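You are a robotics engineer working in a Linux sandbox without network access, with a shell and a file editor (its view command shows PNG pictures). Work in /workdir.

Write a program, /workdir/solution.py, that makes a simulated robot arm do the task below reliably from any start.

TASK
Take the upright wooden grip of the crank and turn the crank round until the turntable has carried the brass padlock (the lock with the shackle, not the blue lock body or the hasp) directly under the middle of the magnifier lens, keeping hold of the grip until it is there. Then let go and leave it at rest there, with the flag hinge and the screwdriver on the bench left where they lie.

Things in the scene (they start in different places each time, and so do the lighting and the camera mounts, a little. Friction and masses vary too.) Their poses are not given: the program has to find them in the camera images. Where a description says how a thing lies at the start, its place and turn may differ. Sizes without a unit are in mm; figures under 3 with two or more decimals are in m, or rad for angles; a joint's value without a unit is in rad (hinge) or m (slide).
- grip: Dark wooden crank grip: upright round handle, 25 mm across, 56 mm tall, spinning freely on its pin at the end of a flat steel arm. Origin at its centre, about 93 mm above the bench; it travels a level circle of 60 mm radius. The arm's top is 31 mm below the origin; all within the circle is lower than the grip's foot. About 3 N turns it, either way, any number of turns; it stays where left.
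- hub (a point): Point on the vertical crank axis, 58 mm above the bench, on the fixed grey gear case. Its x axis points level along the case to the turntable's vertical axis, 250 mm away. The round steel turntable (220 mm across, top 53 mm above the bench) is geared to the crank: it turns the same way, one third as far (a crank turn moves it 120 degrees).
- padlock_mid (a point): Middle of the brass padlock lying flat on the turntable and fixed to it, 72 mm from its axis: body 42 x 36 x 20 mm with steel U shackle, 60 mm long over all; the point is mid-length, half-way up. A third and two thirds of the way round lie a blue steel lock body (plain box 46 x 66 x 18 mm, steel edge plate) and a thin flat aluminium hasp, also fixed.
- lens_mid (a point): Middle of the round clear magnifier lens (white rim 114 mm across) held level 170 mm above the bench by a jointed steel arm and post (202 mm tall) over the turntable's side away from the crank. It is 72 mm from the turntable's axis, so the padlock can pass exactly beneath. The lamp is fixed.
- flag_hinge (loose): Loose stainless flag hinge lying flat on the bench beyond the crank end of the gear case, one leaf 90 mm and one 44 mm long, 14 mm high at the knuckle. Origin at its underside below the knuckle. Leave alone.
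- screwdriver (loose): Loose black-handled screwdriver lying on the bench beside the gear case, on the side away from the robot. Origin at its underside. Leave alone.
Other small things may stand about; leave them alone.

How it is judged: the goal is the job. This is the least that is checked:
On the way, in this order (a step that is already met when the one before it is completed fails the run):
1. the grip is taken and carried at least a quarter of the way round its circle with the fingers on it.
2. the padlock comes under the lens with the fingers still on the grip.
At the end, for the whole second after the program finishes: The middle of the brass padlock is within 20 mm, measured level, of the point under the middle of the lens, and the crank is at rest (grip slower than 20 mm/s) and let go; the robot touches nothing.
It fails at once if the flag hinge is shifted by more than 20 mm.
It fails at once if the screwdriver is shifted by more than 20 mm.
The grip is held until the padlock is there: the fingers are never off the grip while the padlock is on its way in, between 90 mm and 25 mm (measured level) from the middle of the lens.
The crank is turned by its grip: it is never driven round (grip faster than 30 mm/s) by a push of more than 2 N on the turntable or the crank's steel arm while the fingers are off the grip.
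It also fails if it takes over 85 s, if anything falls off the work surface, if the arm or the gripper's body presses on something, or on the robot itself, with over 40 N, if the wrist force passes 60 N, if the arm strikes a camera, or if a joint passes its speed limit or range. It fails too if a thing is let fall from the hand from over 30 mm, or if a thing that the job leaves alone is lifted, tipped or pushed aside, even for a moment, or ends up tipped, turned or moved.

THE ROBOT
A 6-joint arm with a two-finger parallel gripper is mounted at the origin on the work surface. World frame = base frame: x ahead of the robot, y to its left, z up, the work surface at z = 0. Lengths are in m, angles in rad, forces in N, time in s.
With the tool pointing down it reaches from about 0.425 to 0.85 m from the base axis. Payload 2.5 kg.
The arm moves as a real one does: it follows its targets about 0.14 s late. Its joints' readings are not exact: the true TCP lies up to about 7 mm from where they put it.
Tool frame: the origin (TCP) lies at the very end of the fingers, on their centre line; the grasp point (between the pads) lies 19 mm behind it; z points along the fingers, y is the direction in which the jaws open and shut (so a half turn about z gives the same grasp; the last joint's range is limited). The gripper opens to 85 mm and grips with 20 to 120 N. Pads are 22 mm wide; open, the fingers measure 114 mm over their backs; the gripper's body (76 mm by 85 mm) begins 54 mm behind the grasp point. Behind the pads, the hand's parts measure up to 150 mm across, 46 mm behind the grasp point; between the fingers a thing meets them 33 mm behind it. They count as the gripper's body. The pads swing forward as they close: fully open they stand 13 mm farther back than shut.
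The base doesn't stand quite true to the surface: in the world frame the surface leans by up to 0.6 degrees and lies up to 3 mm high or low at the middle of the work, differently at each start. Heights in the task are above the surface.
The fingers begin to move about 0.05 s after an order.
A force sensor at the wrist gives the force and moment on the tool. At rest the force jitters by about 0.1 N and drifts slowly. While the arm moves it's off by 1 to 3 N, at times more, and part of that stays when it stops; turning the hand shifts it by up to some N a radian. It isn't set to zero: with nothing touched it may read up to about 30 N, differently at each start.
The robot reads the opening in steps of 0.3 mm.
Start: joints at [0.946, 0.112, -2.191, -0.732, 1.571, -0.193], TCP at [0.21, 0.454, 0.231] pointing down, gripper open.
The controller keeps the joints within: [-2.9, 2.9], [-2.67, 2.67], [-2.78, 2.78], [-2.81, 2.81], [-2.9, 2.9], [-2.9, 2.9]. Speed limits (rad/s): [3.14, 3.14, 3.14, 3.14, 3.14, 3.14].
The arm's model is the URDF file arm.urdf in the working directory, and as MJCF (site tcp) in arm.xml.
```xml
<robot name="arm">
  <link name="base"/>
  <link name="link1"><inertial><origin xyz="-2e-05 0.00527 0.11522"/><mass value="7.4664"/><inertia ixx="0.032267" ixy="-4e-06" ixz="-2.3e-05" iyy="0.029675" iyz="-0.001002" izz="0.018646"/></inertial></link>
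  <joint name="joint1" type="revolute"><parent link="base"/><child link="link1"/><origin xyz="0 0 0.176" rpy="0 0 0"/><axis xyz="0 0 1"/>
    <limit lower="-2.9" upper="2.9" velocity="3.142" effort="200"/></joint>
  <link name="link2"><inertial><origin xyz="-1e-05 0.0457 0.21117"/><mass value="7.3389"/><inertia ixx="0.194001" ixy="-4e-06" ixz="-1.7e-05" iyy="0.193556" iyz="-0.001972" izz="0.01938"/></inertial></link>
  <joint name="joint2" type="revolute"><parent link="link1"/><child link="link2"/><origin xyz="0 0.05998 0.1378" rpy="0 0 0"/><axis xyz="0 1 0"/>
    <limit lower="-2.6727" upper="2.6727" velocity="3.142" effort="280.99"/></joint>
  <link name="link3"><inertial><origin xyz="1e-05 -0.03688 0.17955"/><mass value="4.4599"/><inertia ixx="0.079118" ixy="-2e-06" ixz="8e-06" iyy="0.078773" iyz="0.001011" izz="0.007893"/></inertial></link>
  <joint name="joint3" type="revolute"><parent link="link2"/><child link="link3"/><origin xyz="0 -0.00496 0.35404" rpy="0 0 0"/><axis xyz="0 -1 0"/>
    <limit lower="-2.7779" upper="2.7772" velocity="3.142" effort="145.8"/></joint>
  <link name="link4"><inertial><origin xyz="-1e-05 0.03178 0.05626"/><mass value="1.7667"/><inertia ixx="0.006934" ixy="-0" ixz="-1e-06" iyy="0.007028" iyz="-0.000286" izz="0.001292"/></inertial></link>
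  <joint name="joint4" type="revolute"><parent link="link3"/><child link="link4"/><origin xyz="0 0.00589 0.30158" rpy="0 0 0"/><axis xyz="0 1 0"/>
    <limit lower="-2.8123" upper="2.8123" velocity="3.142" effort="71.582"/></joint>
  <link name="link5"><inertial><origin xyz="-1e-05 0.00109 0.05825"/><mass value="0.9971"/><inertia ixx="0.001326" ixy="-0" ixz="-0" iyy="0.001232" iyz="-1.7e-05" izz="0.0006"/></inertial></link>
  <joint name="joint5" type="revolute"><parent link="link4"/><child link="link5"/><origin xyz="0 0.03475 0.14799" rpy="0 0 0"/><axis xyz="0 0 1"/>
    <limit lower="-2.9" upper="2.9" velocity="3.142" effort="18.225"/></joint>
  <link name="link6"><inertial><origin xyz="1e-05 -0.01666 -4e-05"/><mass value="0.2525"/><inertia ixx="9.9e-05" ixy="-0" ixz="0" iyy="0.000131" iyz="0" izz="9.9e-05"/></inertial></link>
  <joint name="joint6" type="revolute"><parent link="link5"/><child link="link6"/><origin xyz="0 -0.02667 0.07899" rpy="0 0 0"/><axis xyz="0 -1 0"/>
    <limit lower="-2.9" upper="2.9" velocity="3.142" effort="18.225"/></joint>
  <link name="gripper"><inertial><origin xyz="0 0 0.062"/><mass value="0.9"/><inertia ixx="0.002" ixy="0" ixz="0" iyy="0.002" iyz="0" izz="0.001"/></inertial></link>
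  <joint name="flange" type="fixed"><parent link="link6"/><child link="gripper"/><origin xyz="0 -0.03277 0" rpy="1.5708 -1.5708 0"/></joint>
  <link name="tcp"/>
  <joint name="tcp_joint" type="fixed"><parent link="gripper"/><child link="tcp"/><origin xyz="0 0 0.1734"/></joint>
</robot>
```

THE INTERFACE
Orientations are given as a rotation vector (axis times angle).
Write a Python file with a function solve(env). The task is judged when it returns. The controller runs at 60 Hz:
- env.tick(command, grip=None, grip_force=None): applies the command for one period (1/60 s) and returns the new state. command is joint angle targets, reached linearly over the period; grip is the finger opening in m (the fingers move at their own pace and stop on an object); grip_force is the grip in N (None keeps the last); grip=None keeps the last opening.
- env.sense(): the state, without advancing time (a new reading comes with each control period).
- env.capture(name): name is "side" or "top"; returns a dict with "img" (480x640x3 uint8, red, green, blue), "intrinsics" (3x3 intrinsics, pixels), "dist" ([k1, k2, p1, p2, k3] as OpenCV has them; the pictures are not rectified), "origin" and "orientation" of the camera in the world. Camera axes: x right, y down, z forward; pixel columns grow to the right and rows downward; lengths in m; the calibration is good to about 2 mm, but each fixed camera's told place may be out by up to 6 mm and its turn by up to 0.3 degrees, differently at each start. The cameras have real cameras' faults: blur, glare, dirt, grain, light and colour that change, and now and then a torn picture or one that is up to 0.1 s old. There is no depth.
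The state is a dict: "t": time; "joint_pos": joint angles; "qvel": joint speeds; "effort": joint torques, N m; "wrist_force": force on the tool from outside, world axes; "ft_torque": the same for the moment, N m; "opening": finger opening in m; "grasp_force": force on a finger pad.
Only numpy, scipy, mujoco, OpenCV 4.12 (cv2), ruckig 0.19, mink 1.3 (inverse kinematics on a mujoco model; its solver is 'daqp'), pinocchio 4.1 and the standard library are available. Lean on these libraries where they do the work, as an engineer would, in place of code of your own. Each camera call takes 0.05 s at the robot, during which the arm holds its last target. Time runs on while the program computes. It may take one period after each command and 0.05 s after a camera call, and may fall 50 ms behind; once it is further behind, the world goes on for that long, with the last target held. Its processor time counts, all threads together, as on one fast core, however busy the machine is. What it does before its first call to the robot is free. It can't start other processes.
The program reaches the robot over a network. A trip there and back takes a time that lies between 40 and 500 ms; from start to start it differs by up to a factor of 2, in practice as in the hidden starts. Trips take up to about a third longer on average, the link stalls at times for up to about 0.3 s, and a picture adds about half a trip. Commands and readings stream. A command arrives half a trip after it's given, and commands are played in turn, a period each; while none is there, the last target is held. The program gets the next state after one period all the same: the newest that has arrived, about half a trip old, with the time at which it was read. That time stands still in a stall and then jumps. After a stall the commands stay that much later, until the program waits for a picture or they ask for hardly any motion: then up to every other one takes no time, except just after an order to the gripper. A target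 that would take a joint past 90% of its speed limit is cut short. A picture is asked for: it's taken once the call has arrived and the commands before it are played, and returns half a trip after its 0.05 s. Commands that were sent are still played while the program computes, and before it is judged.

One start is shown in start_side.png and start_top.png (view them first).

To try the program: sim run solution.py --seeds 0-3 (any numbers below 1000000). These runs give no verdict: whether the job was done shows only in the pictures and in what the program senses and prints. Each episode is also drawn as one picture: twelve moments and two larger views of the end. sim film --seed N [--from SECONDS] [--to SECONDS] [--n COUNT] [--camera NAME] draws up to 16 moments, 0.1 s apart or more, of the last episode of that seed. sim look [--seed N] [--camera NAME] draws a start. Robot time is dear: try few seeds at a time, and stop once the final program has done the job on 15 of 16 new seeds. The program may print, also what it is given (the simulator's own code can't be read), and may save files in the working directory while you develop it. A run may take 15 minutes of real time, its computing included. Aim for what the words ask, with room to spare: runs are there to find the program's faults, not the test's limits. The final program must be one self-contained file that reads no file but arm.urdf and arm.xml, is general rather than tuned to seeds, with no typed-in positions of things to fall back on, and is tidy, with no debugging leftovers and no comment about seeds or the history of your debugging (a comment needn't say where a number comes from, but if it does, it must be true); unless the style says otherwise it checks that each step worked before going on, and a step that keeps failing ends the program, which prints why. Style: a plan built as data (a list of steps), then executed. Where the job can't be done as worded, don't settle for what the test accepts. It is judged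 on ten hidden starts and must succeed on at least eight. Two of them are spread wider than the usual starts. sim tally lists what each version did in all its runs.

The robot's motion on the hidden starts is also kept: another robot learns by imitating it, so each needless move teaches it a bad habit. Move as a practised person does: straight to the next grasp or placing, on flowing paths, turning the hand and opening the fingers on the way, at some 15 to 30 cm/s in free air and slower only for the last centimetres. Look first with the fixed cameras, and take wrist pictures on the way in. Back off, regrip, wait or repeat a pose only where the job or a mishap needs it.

View /workdir/start_side.png

View /workdir/start_top.png

```bash
cd /workdir; ls -la; cat arm.xml; sim --help; nproc
```

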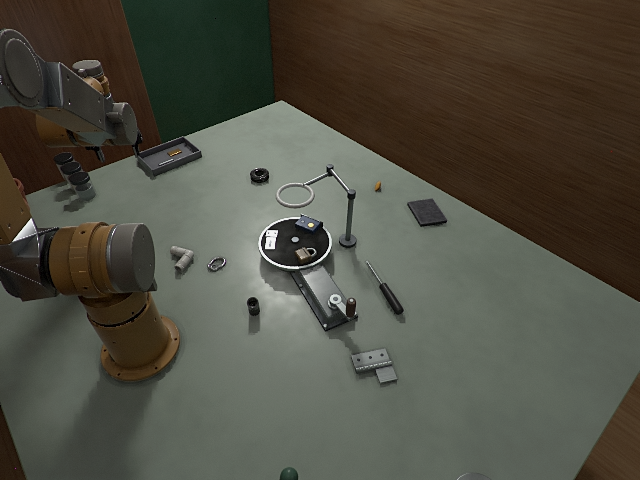

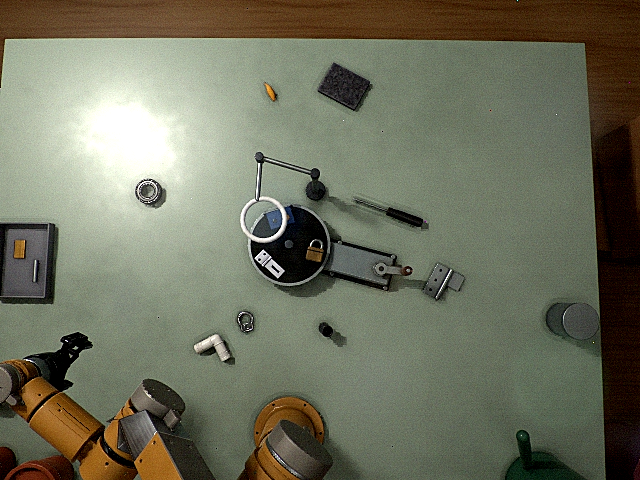

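```text
total 992
drwxr-xr-x  3 agent agent   4096 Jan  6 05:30 .
drwxr-xr-x 23 root  root    4096 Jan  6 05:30 ..
-rw-r--r--  1 agent agent   3065 Jan  1  1970 arm.urdf
-rw-r--r--  1 agent agent   2103 Jan  1  1970 arm.xml
drwxr-xr-x  2 agent agent   4096 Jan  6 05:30 pics
-rw-r--r--  1 agent agent 383489 Jan  1  1970 start_side.png
-rw-r--r--  1 agent agent 609752 Jan  1  1970 start_top.png
<mujoco model="arm">
  <compiler angle="radian" eulerseq="XYZ"/>
  <worldbody>
    <body name="link1" pos="0 0 0.176" euler="0 0 0">
      <joint name="joint1" axis="0 0 1" range="-2.9 2.9" armature="3.28"/>
      <inertial pos="-2e-05 0.00527 0.11522" mass="7.4664" fullinertia="0.032267 0.029675 0.018646 -4e-06 -2.3e-05 -0.001002"/>
      <body name="link2" pos="0 0.05998 0.1378" euler="0 0 0">
        <joint name="joint2" axis="0 1 0" range="-2.6727 2.6727" armature="5.47"/>
        <inertial pos="-1e-05 0.0457 0.21117" mass="7.3389" fullinertia="0.194001 0.193556 0.01938 -4e-06 -1.7e-05 -0.001972"/>
        <body name="link3" pos="0 -0.00496 0.35404" euler="0 0 0">
          <joint name="joint3" axis="0 -1 0" range="-2.7779 2.7772" armature="1.88"/>
          <inertial pos="1e-05 -0.03688 0.17955" mass="4.4599" fullinertia="0.079118 0.078773 0.007893 -2e-06 8e-06 0.001011"/>
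          <body name="link4" pos="0 0.00589 0.30158" euler="0 0 0">
            <joint name="joint4" axis="0 1 0" range="-2.8123 2.8123" armature="0.576"/>
            <inertial pos="-1e-05 0.03178 0.05626" mass="1.7667" fullinertia="0.006934 0.007028 0.001292 -0 -1e-06 -0.000286"/>
            <body name="link5" pos="0 0.03475 0.14799" euler="0 0 0">
              <joint name="joint5" axis="0 0 1" range="-2.9 2.9" armature="0.111"/>
              <inertial pos="-1e-05 0.00109 0.05825" mass="0.9971" fullinertia="0.001326 0.001232 0.0006 -0 -0 -1.7e-05"/>
              <body name="link6" pos="0 -0.02667 0.07899" euler="0 0 0">
                <joint name="joint6" axis="0 -1 0" range="-2.9 2.9" armature="0.101"/>
                <inertial pos="1e-05 -0.01666 -4e-05" mass="0.2525" fullinertia="9.9e-05 0.000131 9.9e-05 -0 0 0"/>
                <body name="gripper" pos="0 -0.03277 0" euler="1.5708 -1.5708 0">
                  <inertial pos="0 0 0.062" mass="0.9" diaginertia="0.002 0.002 0.001"/>
                  <site name="tcp" pos="0 0 0.1734"/>
                </body>
              </body>
            </body>
          </body>
        </body>
      </body>
    </body>
  </worldbody>
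</mujoco>usage: sim [-h] {run,look,film,tally} ...

positional arguments:
  {run,look,film,tally}

options:
  -h, --help            show this help message and exit
4
```

```bash
cd /workdir; for c in run look film tally; do sim $c --help; done; ls pics; time sim look --seed 1 --camera top; ls pics
```

```text
usage: sim run [-h] [--seeds SEEDS] [--film] program

positional arguments:
  program

options:
  -h, --help     show this help message and exit
  --seeds SEEDS
  --film
usage: sim look [-h] [--seed SEED] [--camera CAMERA]

options:
  -h, --help       show this help message and exit
  --seed SEED
  --camera CAMERA
usage: sim film [-h] [--seed SEED] [--from START] [--to STOP] [--n N]
                [--camera CAMERA]

options:
  -h, --help       show this help message and exit
  --seed SEED
  --from START
  --to STOP
  --n N
  --camera CAMERA
usage: sim tally [-h] [program]

positional arguments:
  program

options:
  -h, --help  show this help message and exit
picture: /workdir/pics/look_1.png
look_1.png

real	0m3.707s
user	0m0.031s
sys	0m0.012s
```

```bash
cd /workdir; mkdir -p data; cat > grab.py <<'E'
import numpy as np, pickle, time, os
def solve(env):
    s=env.sense(); print(s)
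    out=[]
    for i in range(3):
        for n in ("top","side"):
            c=env.capture(n); c=dict(c); c['name']=n; out.append(c); print(n, env.sense()['t'])
    for c in out[:2]: print({k:v for k,v in c.items() if k!='img'})
    k=int(abs(out[0]['origin'][0]*1e7+out[0]['origin'][1]*1e9))%100000
    print('id',k)
    pickle.dump(out,open(f'/workdir/data/g{k}.pkl','wb'))
E
time sim run grab.py --seeds 0-3; ls data pics
```

View /workdir/pics/look_1.png

```text
seed 0: ran (3.91 s)
  peaks (forces smoothed over 0.04 s; joint_speed as a share of its limit): {'wrist_N': 0.04, 'joint_speed': 0.0}
  printed:
    {'t': 0.0, 'joint_pos': array([ 0.9454975 ,  0.11152183, -2.19798353, -0.72724091,  1.57082269,
           -0.19250987]), 'qvel': array([ 0.00177558, -0.00134047, -0.00289684, -0.00180193, -0.00268251,
           -0.00022644]), 'effort': array([-2.45135744e-02, -3.06117384e+01,  1.94783560e+01, -5.77330859e+00,
           -1.21765424e-02,  5.54659807e-03]), 'wrist_force': array([  8.14333846,  15.76489769, -26.4134367 ]), 'ft_torque': array([ 0.38912159, -0.47852372, -0.1644817 ]), 'grasp_force': 0.0, 'opening': 0.08543999999999999}
    top 0.3083
    side 0.7417
    top 1.175
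    side 1.6083
    top 2.05
    side 2.4833
    {'intrinsics': array([[463.11333333,   0.        , 319.70666667],
           [  0.        , 462.91333333, 245.06      ],
           [  0.        ,   0.        ,   1.        ]]), 'dist': array([-7.390e-03, -5.318e-02, -5.800e-04,  2.000e-05,  3.621e-02]), 'origin': array([ 0.35146413, -0.07750497,  1.26919763]), 'orientation': array([-2.16306603,  2.14013264, -0.13249124]), 'name': 'top'}
    {'intrinsics': array([[413.16666667,   0.        , 319.5       ],
           [  0.        , 413.16666667, 239.5       ],
           [  0.        ,   0.        ,   1.        ]]), 'dist': array([-0.,  0.,  0.,  0.,  0.]), 'origin': array([-0.06351805, -0.70978299,  0.92443593]), 'orientation': array([-2.19226463,  0.85713522, -0.35001444]), 'name': 'side'}
    id 90329
seed 1: ran (4.04 s)
  peaks (forces smoothed over 0.04 s; joint_speed as a share of its limit): {'wrist_N': 0.03, 'joint_speed': 0.0}
  printed:
    {'t': 0.0, 'joint_pos': array([ 0.94556242,  0.11152756, -2.19108042, -0.72716647,  1.57083536,
           -0.19249757]), 'qvel': array([-0.00044861,  0.00061885, -0.00216899,  0.00095195,  0.00420124,
            0.00247115]), 'effort': array([-3.29026442e-01, -3.04180422e+01,  2.22909384e+01, -5.85149404e+00,
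           -1.00484138e-05,  1.29226334e-02]), 'wrist_force': array([  2.37898421, -14.94828352,  -6.80888035]), 'ft_torque': array([-0.15302872,  0.07015699, -0.19112929]), 'grasp_force': 0.0, 'opening': 0.08543999999999999}
    top 0.325
    side 0.7833
    top 1.2333
    side 1.6917
    top 2.15
    side 2.6083
    {'intrinsics': array([[463.11333333,   0.        , 319.70666667],
           [  0.        , 462.91333333, 245.06      ],
           [  0.        ,   0.        ,   1.        ]]), 'dist': array([-7.390e-03, -5.318e-02, -5.800e-04,  2.000e-05,  3.621e-02]), 'origin': array([ 0.36094252, -0.04908103,  1.24950379]), 'orientation': array([-2.18594051,  2.15099691, -0.16365927]), 'name': 'top'}
    {'intrinsics': array([[413.16666667,   0.        , 319.5       ],
           [  0.        , 413.16666667, 239.5       ],
           [  0.        ,   0.        ,   1.        ]]), 'dist': array([-0.,  0.,  0.,  0.,  0.]), 'origin': array([-0.03955445, -0.70668767,  0.92579262]), 'orientation': array([-2.21479344,  0.81449426, -0.33236389]), 'name': 'side'}
    id 71601
seed 2: ran (4.26 s)
  peaks (forces smoothed over 0.04 s; joint_speed as a share of its limit): {'wrist_N': 0.03, 'joint_speed': 0.0}
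  printed:
    {'t': 0.0, 'joint_pos': array([ 0.9454952 ,  0.11152625, -2.19797622, -0.72724418,  1.57081641,
           -0.19249391]), 'qvel': array([-0.00081051, -0.00191602,  0.00187167,  0.00127799,  0.00183777,
           -0.00215192]), 'effort': array([ 2.23736649e-02, -3.07099251e+01,  1.94474032e+01, -5.77035166e+00,
           -6.50033364e-03, -1.00320447e-02]), 'wrist_force': array([ -0.60784252,  -5.76270234, -22.64578019]), 'ft_torque': array([ 0.22104934,  0.29590692, -0.07962969]), 'grasp_force': 0.0, 'opening': 0.08543999999999999}
    top 0.35
    side 0.8417
    top 1.3333
    side 1.8333
    top 2.3167
    side 2.8083
    {'intrinsics': array([[463.11333333,   0.        , 319.70666667],
           [  0.        , 462.91333333, 245.06      ],
           [  0.        ,   0.        ,   1.        ]]), 'dist': array([-7.390e-03, -5.318e-02, -5.800e-04,  2.000e-05,  3.621e-02]), 'origin': array([ 0.34621692, -0.08709138,  1.24868748]), 'orientation': array([-2.13691256,  2.13697331, -0.09770316]), 'name': 'top'}
    {'intrinsics': array([[413.16666667,   0.        , 319.5       ],
           [  0.        , 413.16666667, 239.5       ],
           [  0.        ,   0.        ,   1.        ]]), 'dist': array([-0.,  0.,  0.,  0.,  0.]), 'origin': array([-0.06383332, -0.70270877,  0.92318447]), 'orientation': array([-2.19550939,  0.79588383, -0.37377882]), 'name': 'side'}
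    id 29207
seed 3: ran (4.11 s)
  peaks (forces smoothed over 0.04 s; joint_speed as a share of its limit): {'wrist_N': 0.04, 'joint_speed': 0.0}
  printed:
    {'t': 0.0, 'joint_pos': array([ 0.94542217,  0.11152558, -2.19797526, -0.72724643,  1.57080024,
           -0.19250014]), 'qvel': array([-0.00119547,  0.00103928,  0.00074255,  0.00103006, -0.00046228,
           -0.00155424]), 'effort': array([ 2.54601971e-01, -3.07761601e+01,  1.94273458e+01, -5.75233270e+00,
            6.26079774e-03, -2.02510534e-03]), 'wrist_force': array([ 7.41653744, -0.06855905,  0.61694722]), 'ft_torque': array([-0.00562957, -0.09770476, -0.04060125]), 'grasp_force': 0.0, 'opening': 0.08543999999999999}
    top 0.325
    side 0.8
    top 1.275
    side 1.7417
    top 2.2
    side 2.675
    {'intrinsics': array([[463.11333333,   0.        , 319.70666667],
           [  0.        , 462.91333333, 245.06      ],
           [  0.        ,   0.        ,   1.        ]]), 'dist': array([-7.390e-03, -5.318e-02, -5.800e-04,  2.000e-05,  3.621e-02]), 'origin': array([ 0.36461447, -0.0856255 ,  1.27889033]), 'orientation': array([-2.18262156,  2.15102007, -0.09801874]), 'name': 'top'}
    {'intrinsics': array([[413.16666667,   0.        , 319.5       ],
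           [  0.        , 413.16666667, 239.5       ],
           [  0.        ,   0.        ,   1.        ]]), 'dist': array([-0.,  0.,  0.,  0.,  0.]), 'origin': array([-0.05532699, -0.69674922,  0.90838083]), 'orientation': array([-2.22204772,  0.7766056 , -0.35969477]), 'name': 'side'}
    id 79356
4 run
data:
g29207.pkl
g71601.pkl
g79356.pkl
g90329.pkl

pics:
look_1.png

real	0m10.185s
user	0m0.030s
sys	0m0.015s
```

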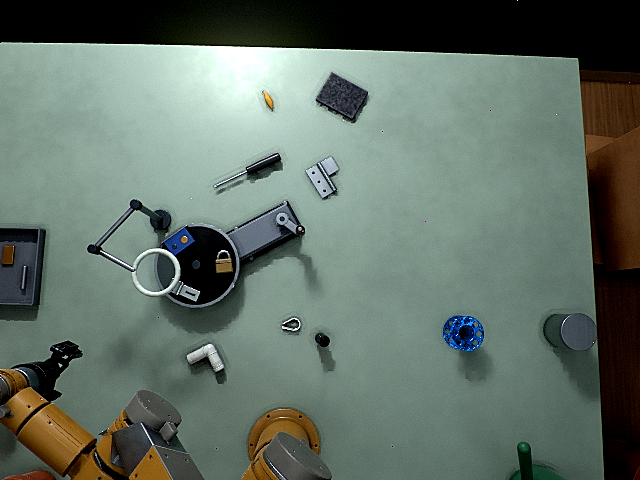

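```bash
cd /workdir; cat > grab.py <<'E'
import numpy as np, pickle, time, os, glob
def solve(env):
    out=[]
    for i in range(2):
        for n in ("top","side"):
            c=env.capture(n); c=dict(c); c['name']=n; out.append(c)
    k=int(abs(out[0]['origin'][0]*1e7+out[0]['origin'][1]*1e9))%100000
    print('id',k, env.sense()['t'])
    pickle.dump(out,open(f'/workdir/data/g{k}.pkl','wb'))
E
sim run grab.py --seeds 4-19 > g.log; python3 - <<'E'
import re,os
t=open('g.log').read()
m=re.findall(r'seed (\d+):.*?id (\d+) (\S+)',t,re.S)
m+=[(0,90329,0),(1,71601,0),(2,29207,0),(3,79356,0)]
for s,k,tt in m: os.rename(f'data/g{k}.pkl',f'data/s{s}.pkl'); print(s,tt)
E
cat > mont.py <<'E'
import pickle,cv2,numpy as np
for j,n in enumerate(('top','side')):
    ims=[]
    for s in range(20):
        im=pickle.load(open(f'data/s{s}.pkl','rb'))[j]['img'][...,::-1]
        im=(im[100:380,80:480] if j==0 else im[110:390,150:550]).copy()
        cv2.putText(im,str(s),(5,20),0,.7,(0,0,255),2); ims.append(im)
    cv2.imwrite(f'pics/m_{n}.png',np.vstack([np.hstack(ims[i*4:i*4+4]) for i in range(5)]))
E
python3 mont.py
```

View /workdir/pics/m_top.png

View /workdir/pics/m_side.png

```text
4 1.675
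5 1.575
6 1.2917
7 1.55
8 1.6833
9 1.5333
10 1.9333
11 1.2833
12 2.1667
13 1.25
14 1.325
15 1.2417
16 1.5417
17 1.7083
18 1.25
19 1.3083
0 0
1 0
2 0
3 0
```

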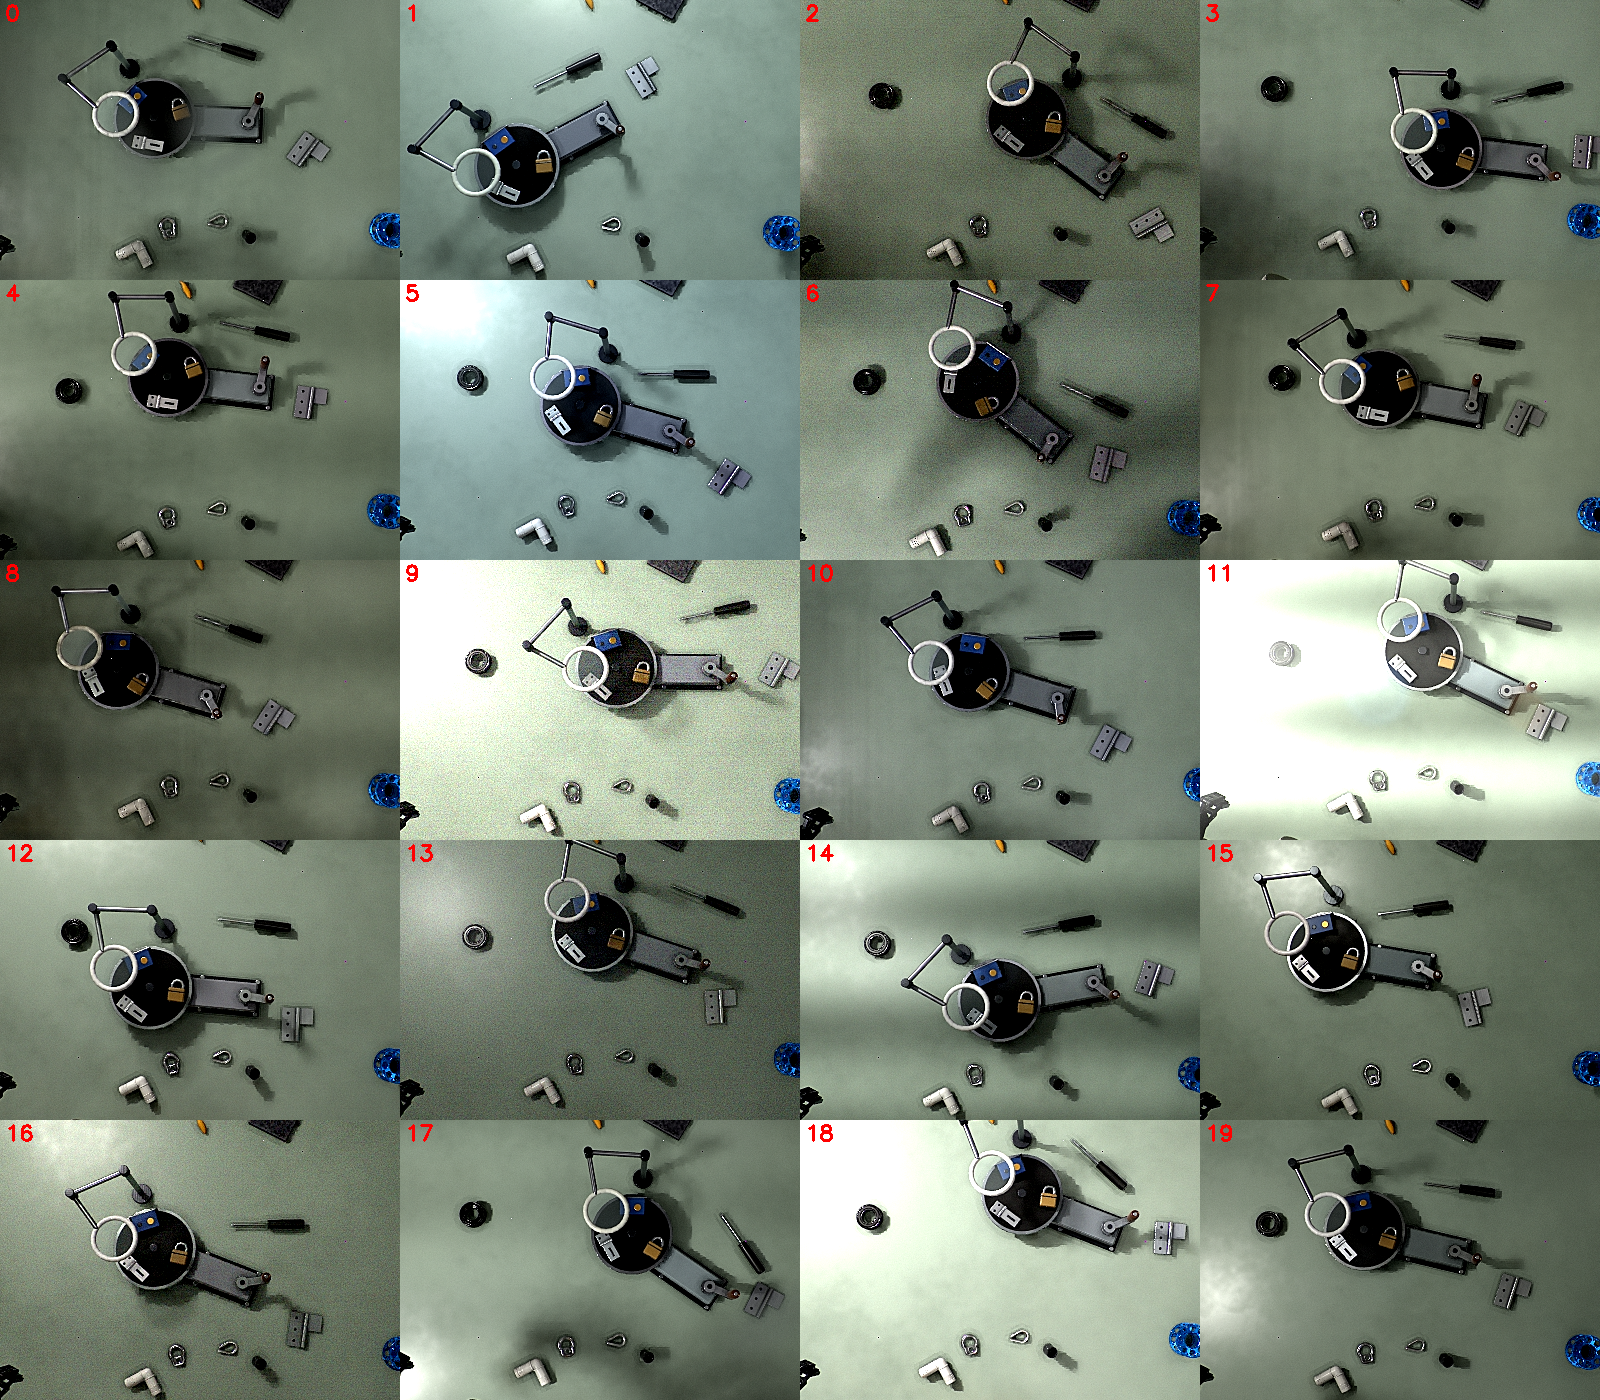

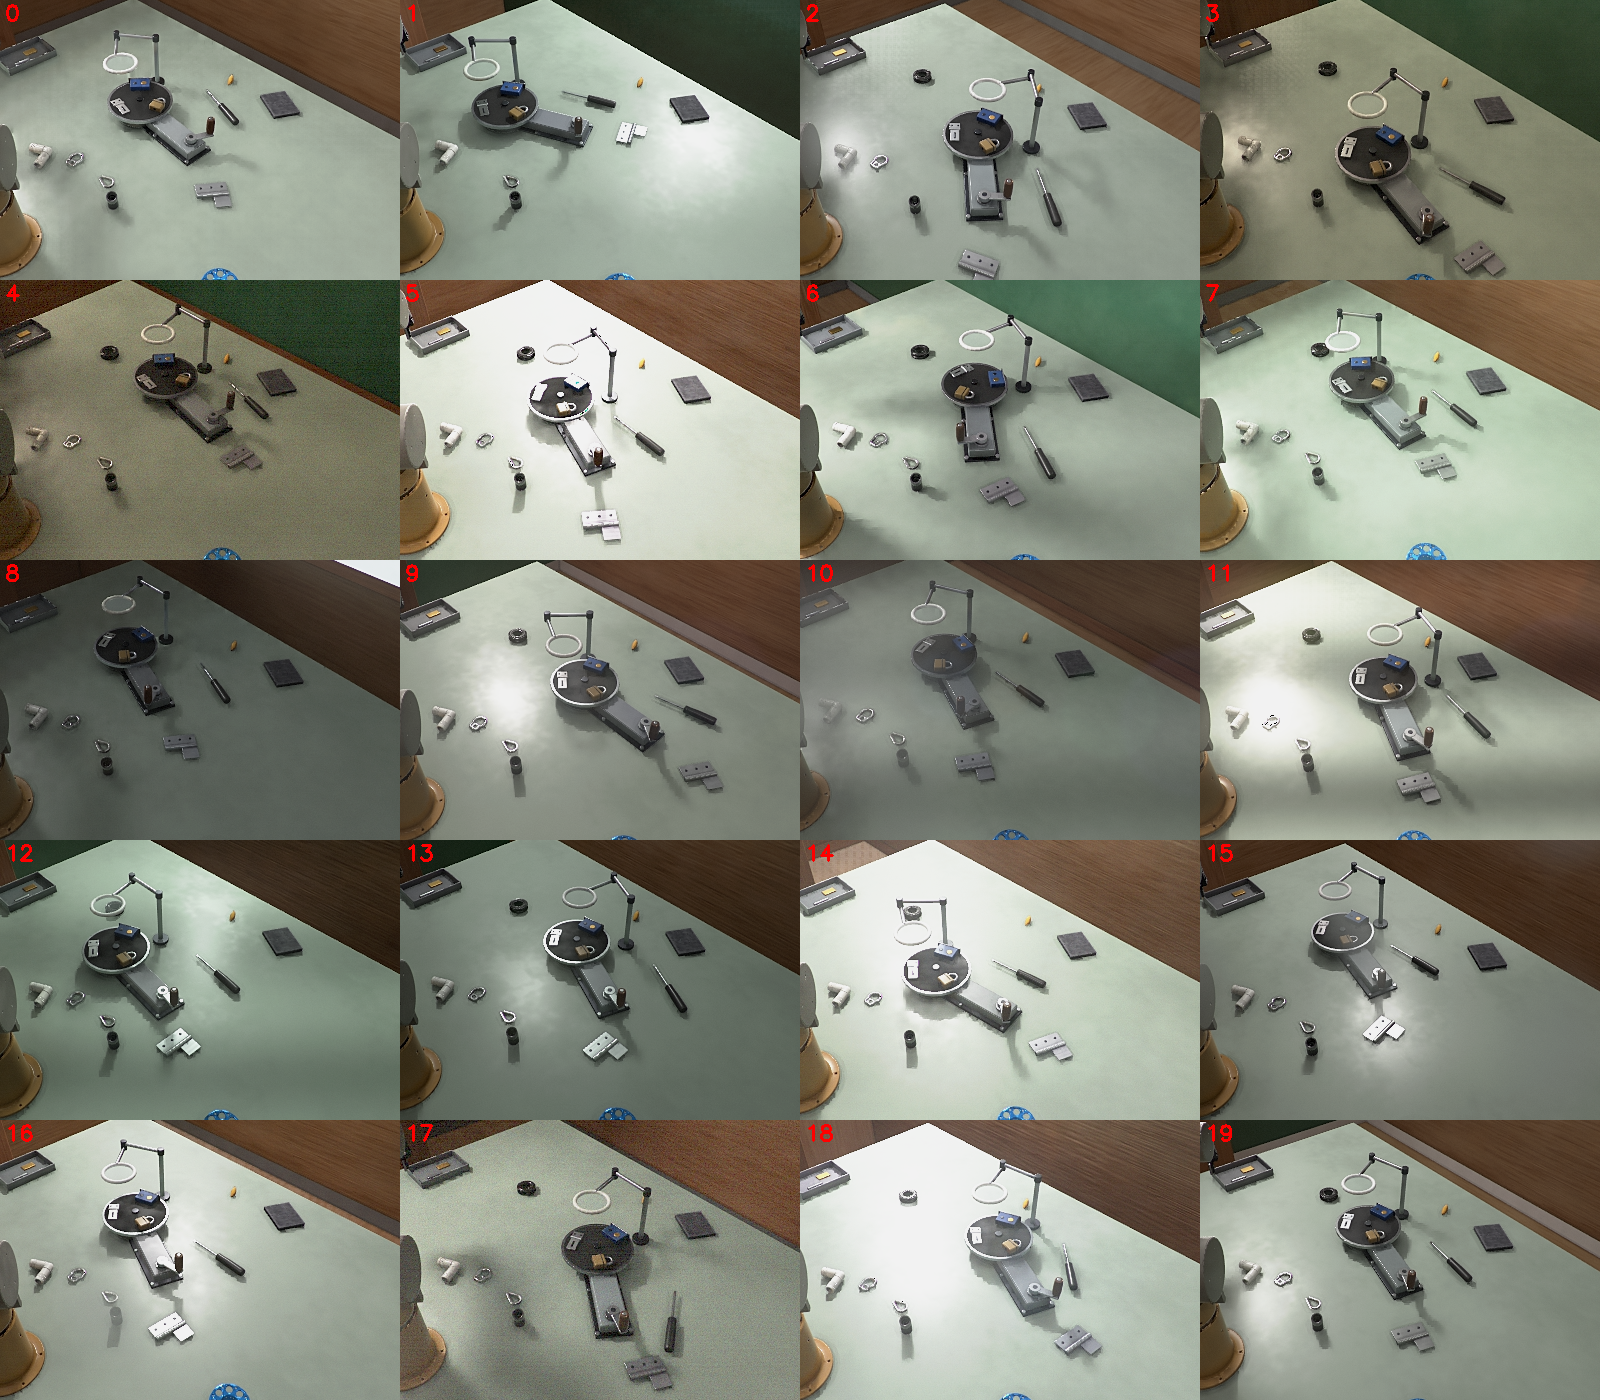

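```bash
cd /workdir; cat > dev.py <<'E'
import pickle,cv2,numpy as np
from scipy.spatial.transform import Rotation as Rot
class View:
    def __init__(s,c):
        s.img=c['img'].astype(np.float32); s.K=c['intrinsics']; s.d=c['dist']; s.o=c['origin']; s.R=Rot.from_rotvec(c['orientation']).as_matrix()
    def project(s,P):
        p=(P-s.o)@s.R; x=p[...,0]/p[...,2]; y=p[...,1]/p[...,2]; k1,k2,p1,p2,k3=s.d; r=x*x+y*y; f=1+r*(k1+r*(k2+r*k3))
        return np.stack([s.K[0,0]*(x*f+2*p1*x*y+p2*(r+2*x*x))+s.K[0,2], s.K[1,1]*(y*f+p1*(r+2*y*y)+2*p2*x*y)+s.K[1,2]],-1)
    def sample(s,P):
        uv=s.project(P).astype(np.float32); return cv2.remap(s.img,uv[...,0],uv[...,1],cv2.INTER_CUBIC,borderMode=cv2.BORDER_REPLICATE)
def load(s):
    d=pickle.load(open(f'data/s{s}.pkl','rb')); return View(d[0]),View(d[1])
def grid(c,a,xs,ys,z):
    X,Y=np.meshgrid(xs,ys); return np.stack([c[0]+np.cos(a)*X-np.sin(a)*Y,c[1]+np.sin(a)*X+np.cos(a)*Y,X*0+z],-1)
def table(v):
    st=.003; xs=np.arange(.15,1.0,st); ys=np.arange(-.55,.55,st)
    g=np.log(v.sample(grid((0,0),0,xs,ys,.053)).clip(0).mean(-1)+15); g=cv2.GaussianBlur(g,(0,0),1)
    gx=cv2.Sobel(g,5,1,0)/8; gy=cv2.Sobel(g,5,0,1)/8; n=np.hypot(gx,gy)+.03; gx/=n; gy/=n
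    k=np.arange(-40,41)*st; X,Y=np.meshgrid(k,k); r=np.hypot(X,Y)+1e-9; w=np.exp(-.5*((r-.102)/.002)**2); w/=w.sum()
    S=cv2.filter2D(gx,-1,w*X/r)+cv2.filter2D(gy,-1,w*Y/r); i,j=np.unravel_index(S.argmax(),S.shape)
    return np.array([xs[j],ys[i]]),S.max()
if __name__=='__main__':
    for s in range(20):
        t,sd=load(s); print(s,table(t),table(sd))
    rows=[]
    for s in (0,3,9,11):
        t,sd=load(s); c,_=table(t)
        rows.append(np.hstack([v.sample(grid(c,-np.pi/2,np.arange(-.16,.40,.0007),np.arange(.13,-.17,-.0007),.053)) for v in (t,sd)]))
    cv2.imwrite('pics/r.png',np.vstack(rows)[...,::-1].clip(0,255))
E
python3 dev.py
```

View /workdir/pics/r.png

```text
0 (array([0.582, 0.161]), np.float32(0.77727973)) (array([0.573, 0.158]), np.float32(0.7154907))
1 (array([0.456, 0.239]), np.float32(0.836136)) (array([0.456, 0.23 ]), np.float32(0.7256113))
2 (array([ 0.576, -0.007]), np.float32(0.7660954)) (array([ 0.579, -0.004]), np.float32(0.7397896))
3 (array([ 0.48 , -0.076]), np.float32(0.8218129)) (array([ 0.48 , -0.076]), np.float32(0.7205205))
4 (array([0.666, 0.116]), np.float32(0.80487674)) (array([0.663, 0.11 ]), np.float32(0.7563814))
5 (array([0.561, 0.08 ]), np.float32(0.81476116)) (array([0.561, 0.086]), np.float32(0.7010789))
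6 (array([0.639, 0.092]), np.float32(0.78880274)) (array([0.645, 0.101]), np.float32(0.6890501))
7 (array([0.609, 0.116]), np.float32(0.79285824)) (array([0.609, 0.125]), np.float32(0.69125473))
8 (array([0.6  , 0.266]), np.float32(0.80805993)) (array([0.6 , 0.26]), np.float32(0.7470174))
9 (array([0.627, 0.014]), np.float32(0.7779101)) (array([0.612, 0.011]), np.float32(0.6337717))
10 (array([0.615, 0.149]), np.float32(0.73921424)) (array([0.618, 0.158]), np.float32(0.49991694))
11 (array([ 0.63 , -0.001]), np.float32(0.7840482)) (array([0.642, 0.002]), np.float32(0.74269867))
12 (array([0.489, 0.182]), np.float32(0.8516046)) (array([0.483, 0.182]), np.float32(0.73753405))
13 (array([0.651, 0.074]), np.float32(0.8281256)) (array([0.639, 0.062]), np.float32(0.68480116))
14 (array([0.486, 0.062]), np.float32(0.8165221)) (array([0.483, 0.056]), np.float32(0.6852493))
15 (array([0.624, 0.236]), np.float32(0.8332006)) (array([0.621, 0.23 ]), np.float32(0.69684154))
16 (array([0.564, 0.176]), np.float32(0.8467239)) (array([0.573, 0.182]), np.float32(0.7605064))
17 (array([ 0.585, -0.04 ]), np.float32(0.7115494)) (array([ 0.594, -0.046]), np.float32(0.5665759))
18 (array([ 0.693, -0.025]), np.float32(0.8351629)) (array([ 0.696, -0.016]), np.float32(0.6768411))
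19 (array([0.621, 0.131]), np.float32(0.78531516)) (array([0.621, 0.131]), np.float32(0.6924275))
[ WARN:0@1.684] global loadsave.cpp:1063 imwrite_ Unsupported depth image for selected encoder is fallbacked to CV_8U.
```

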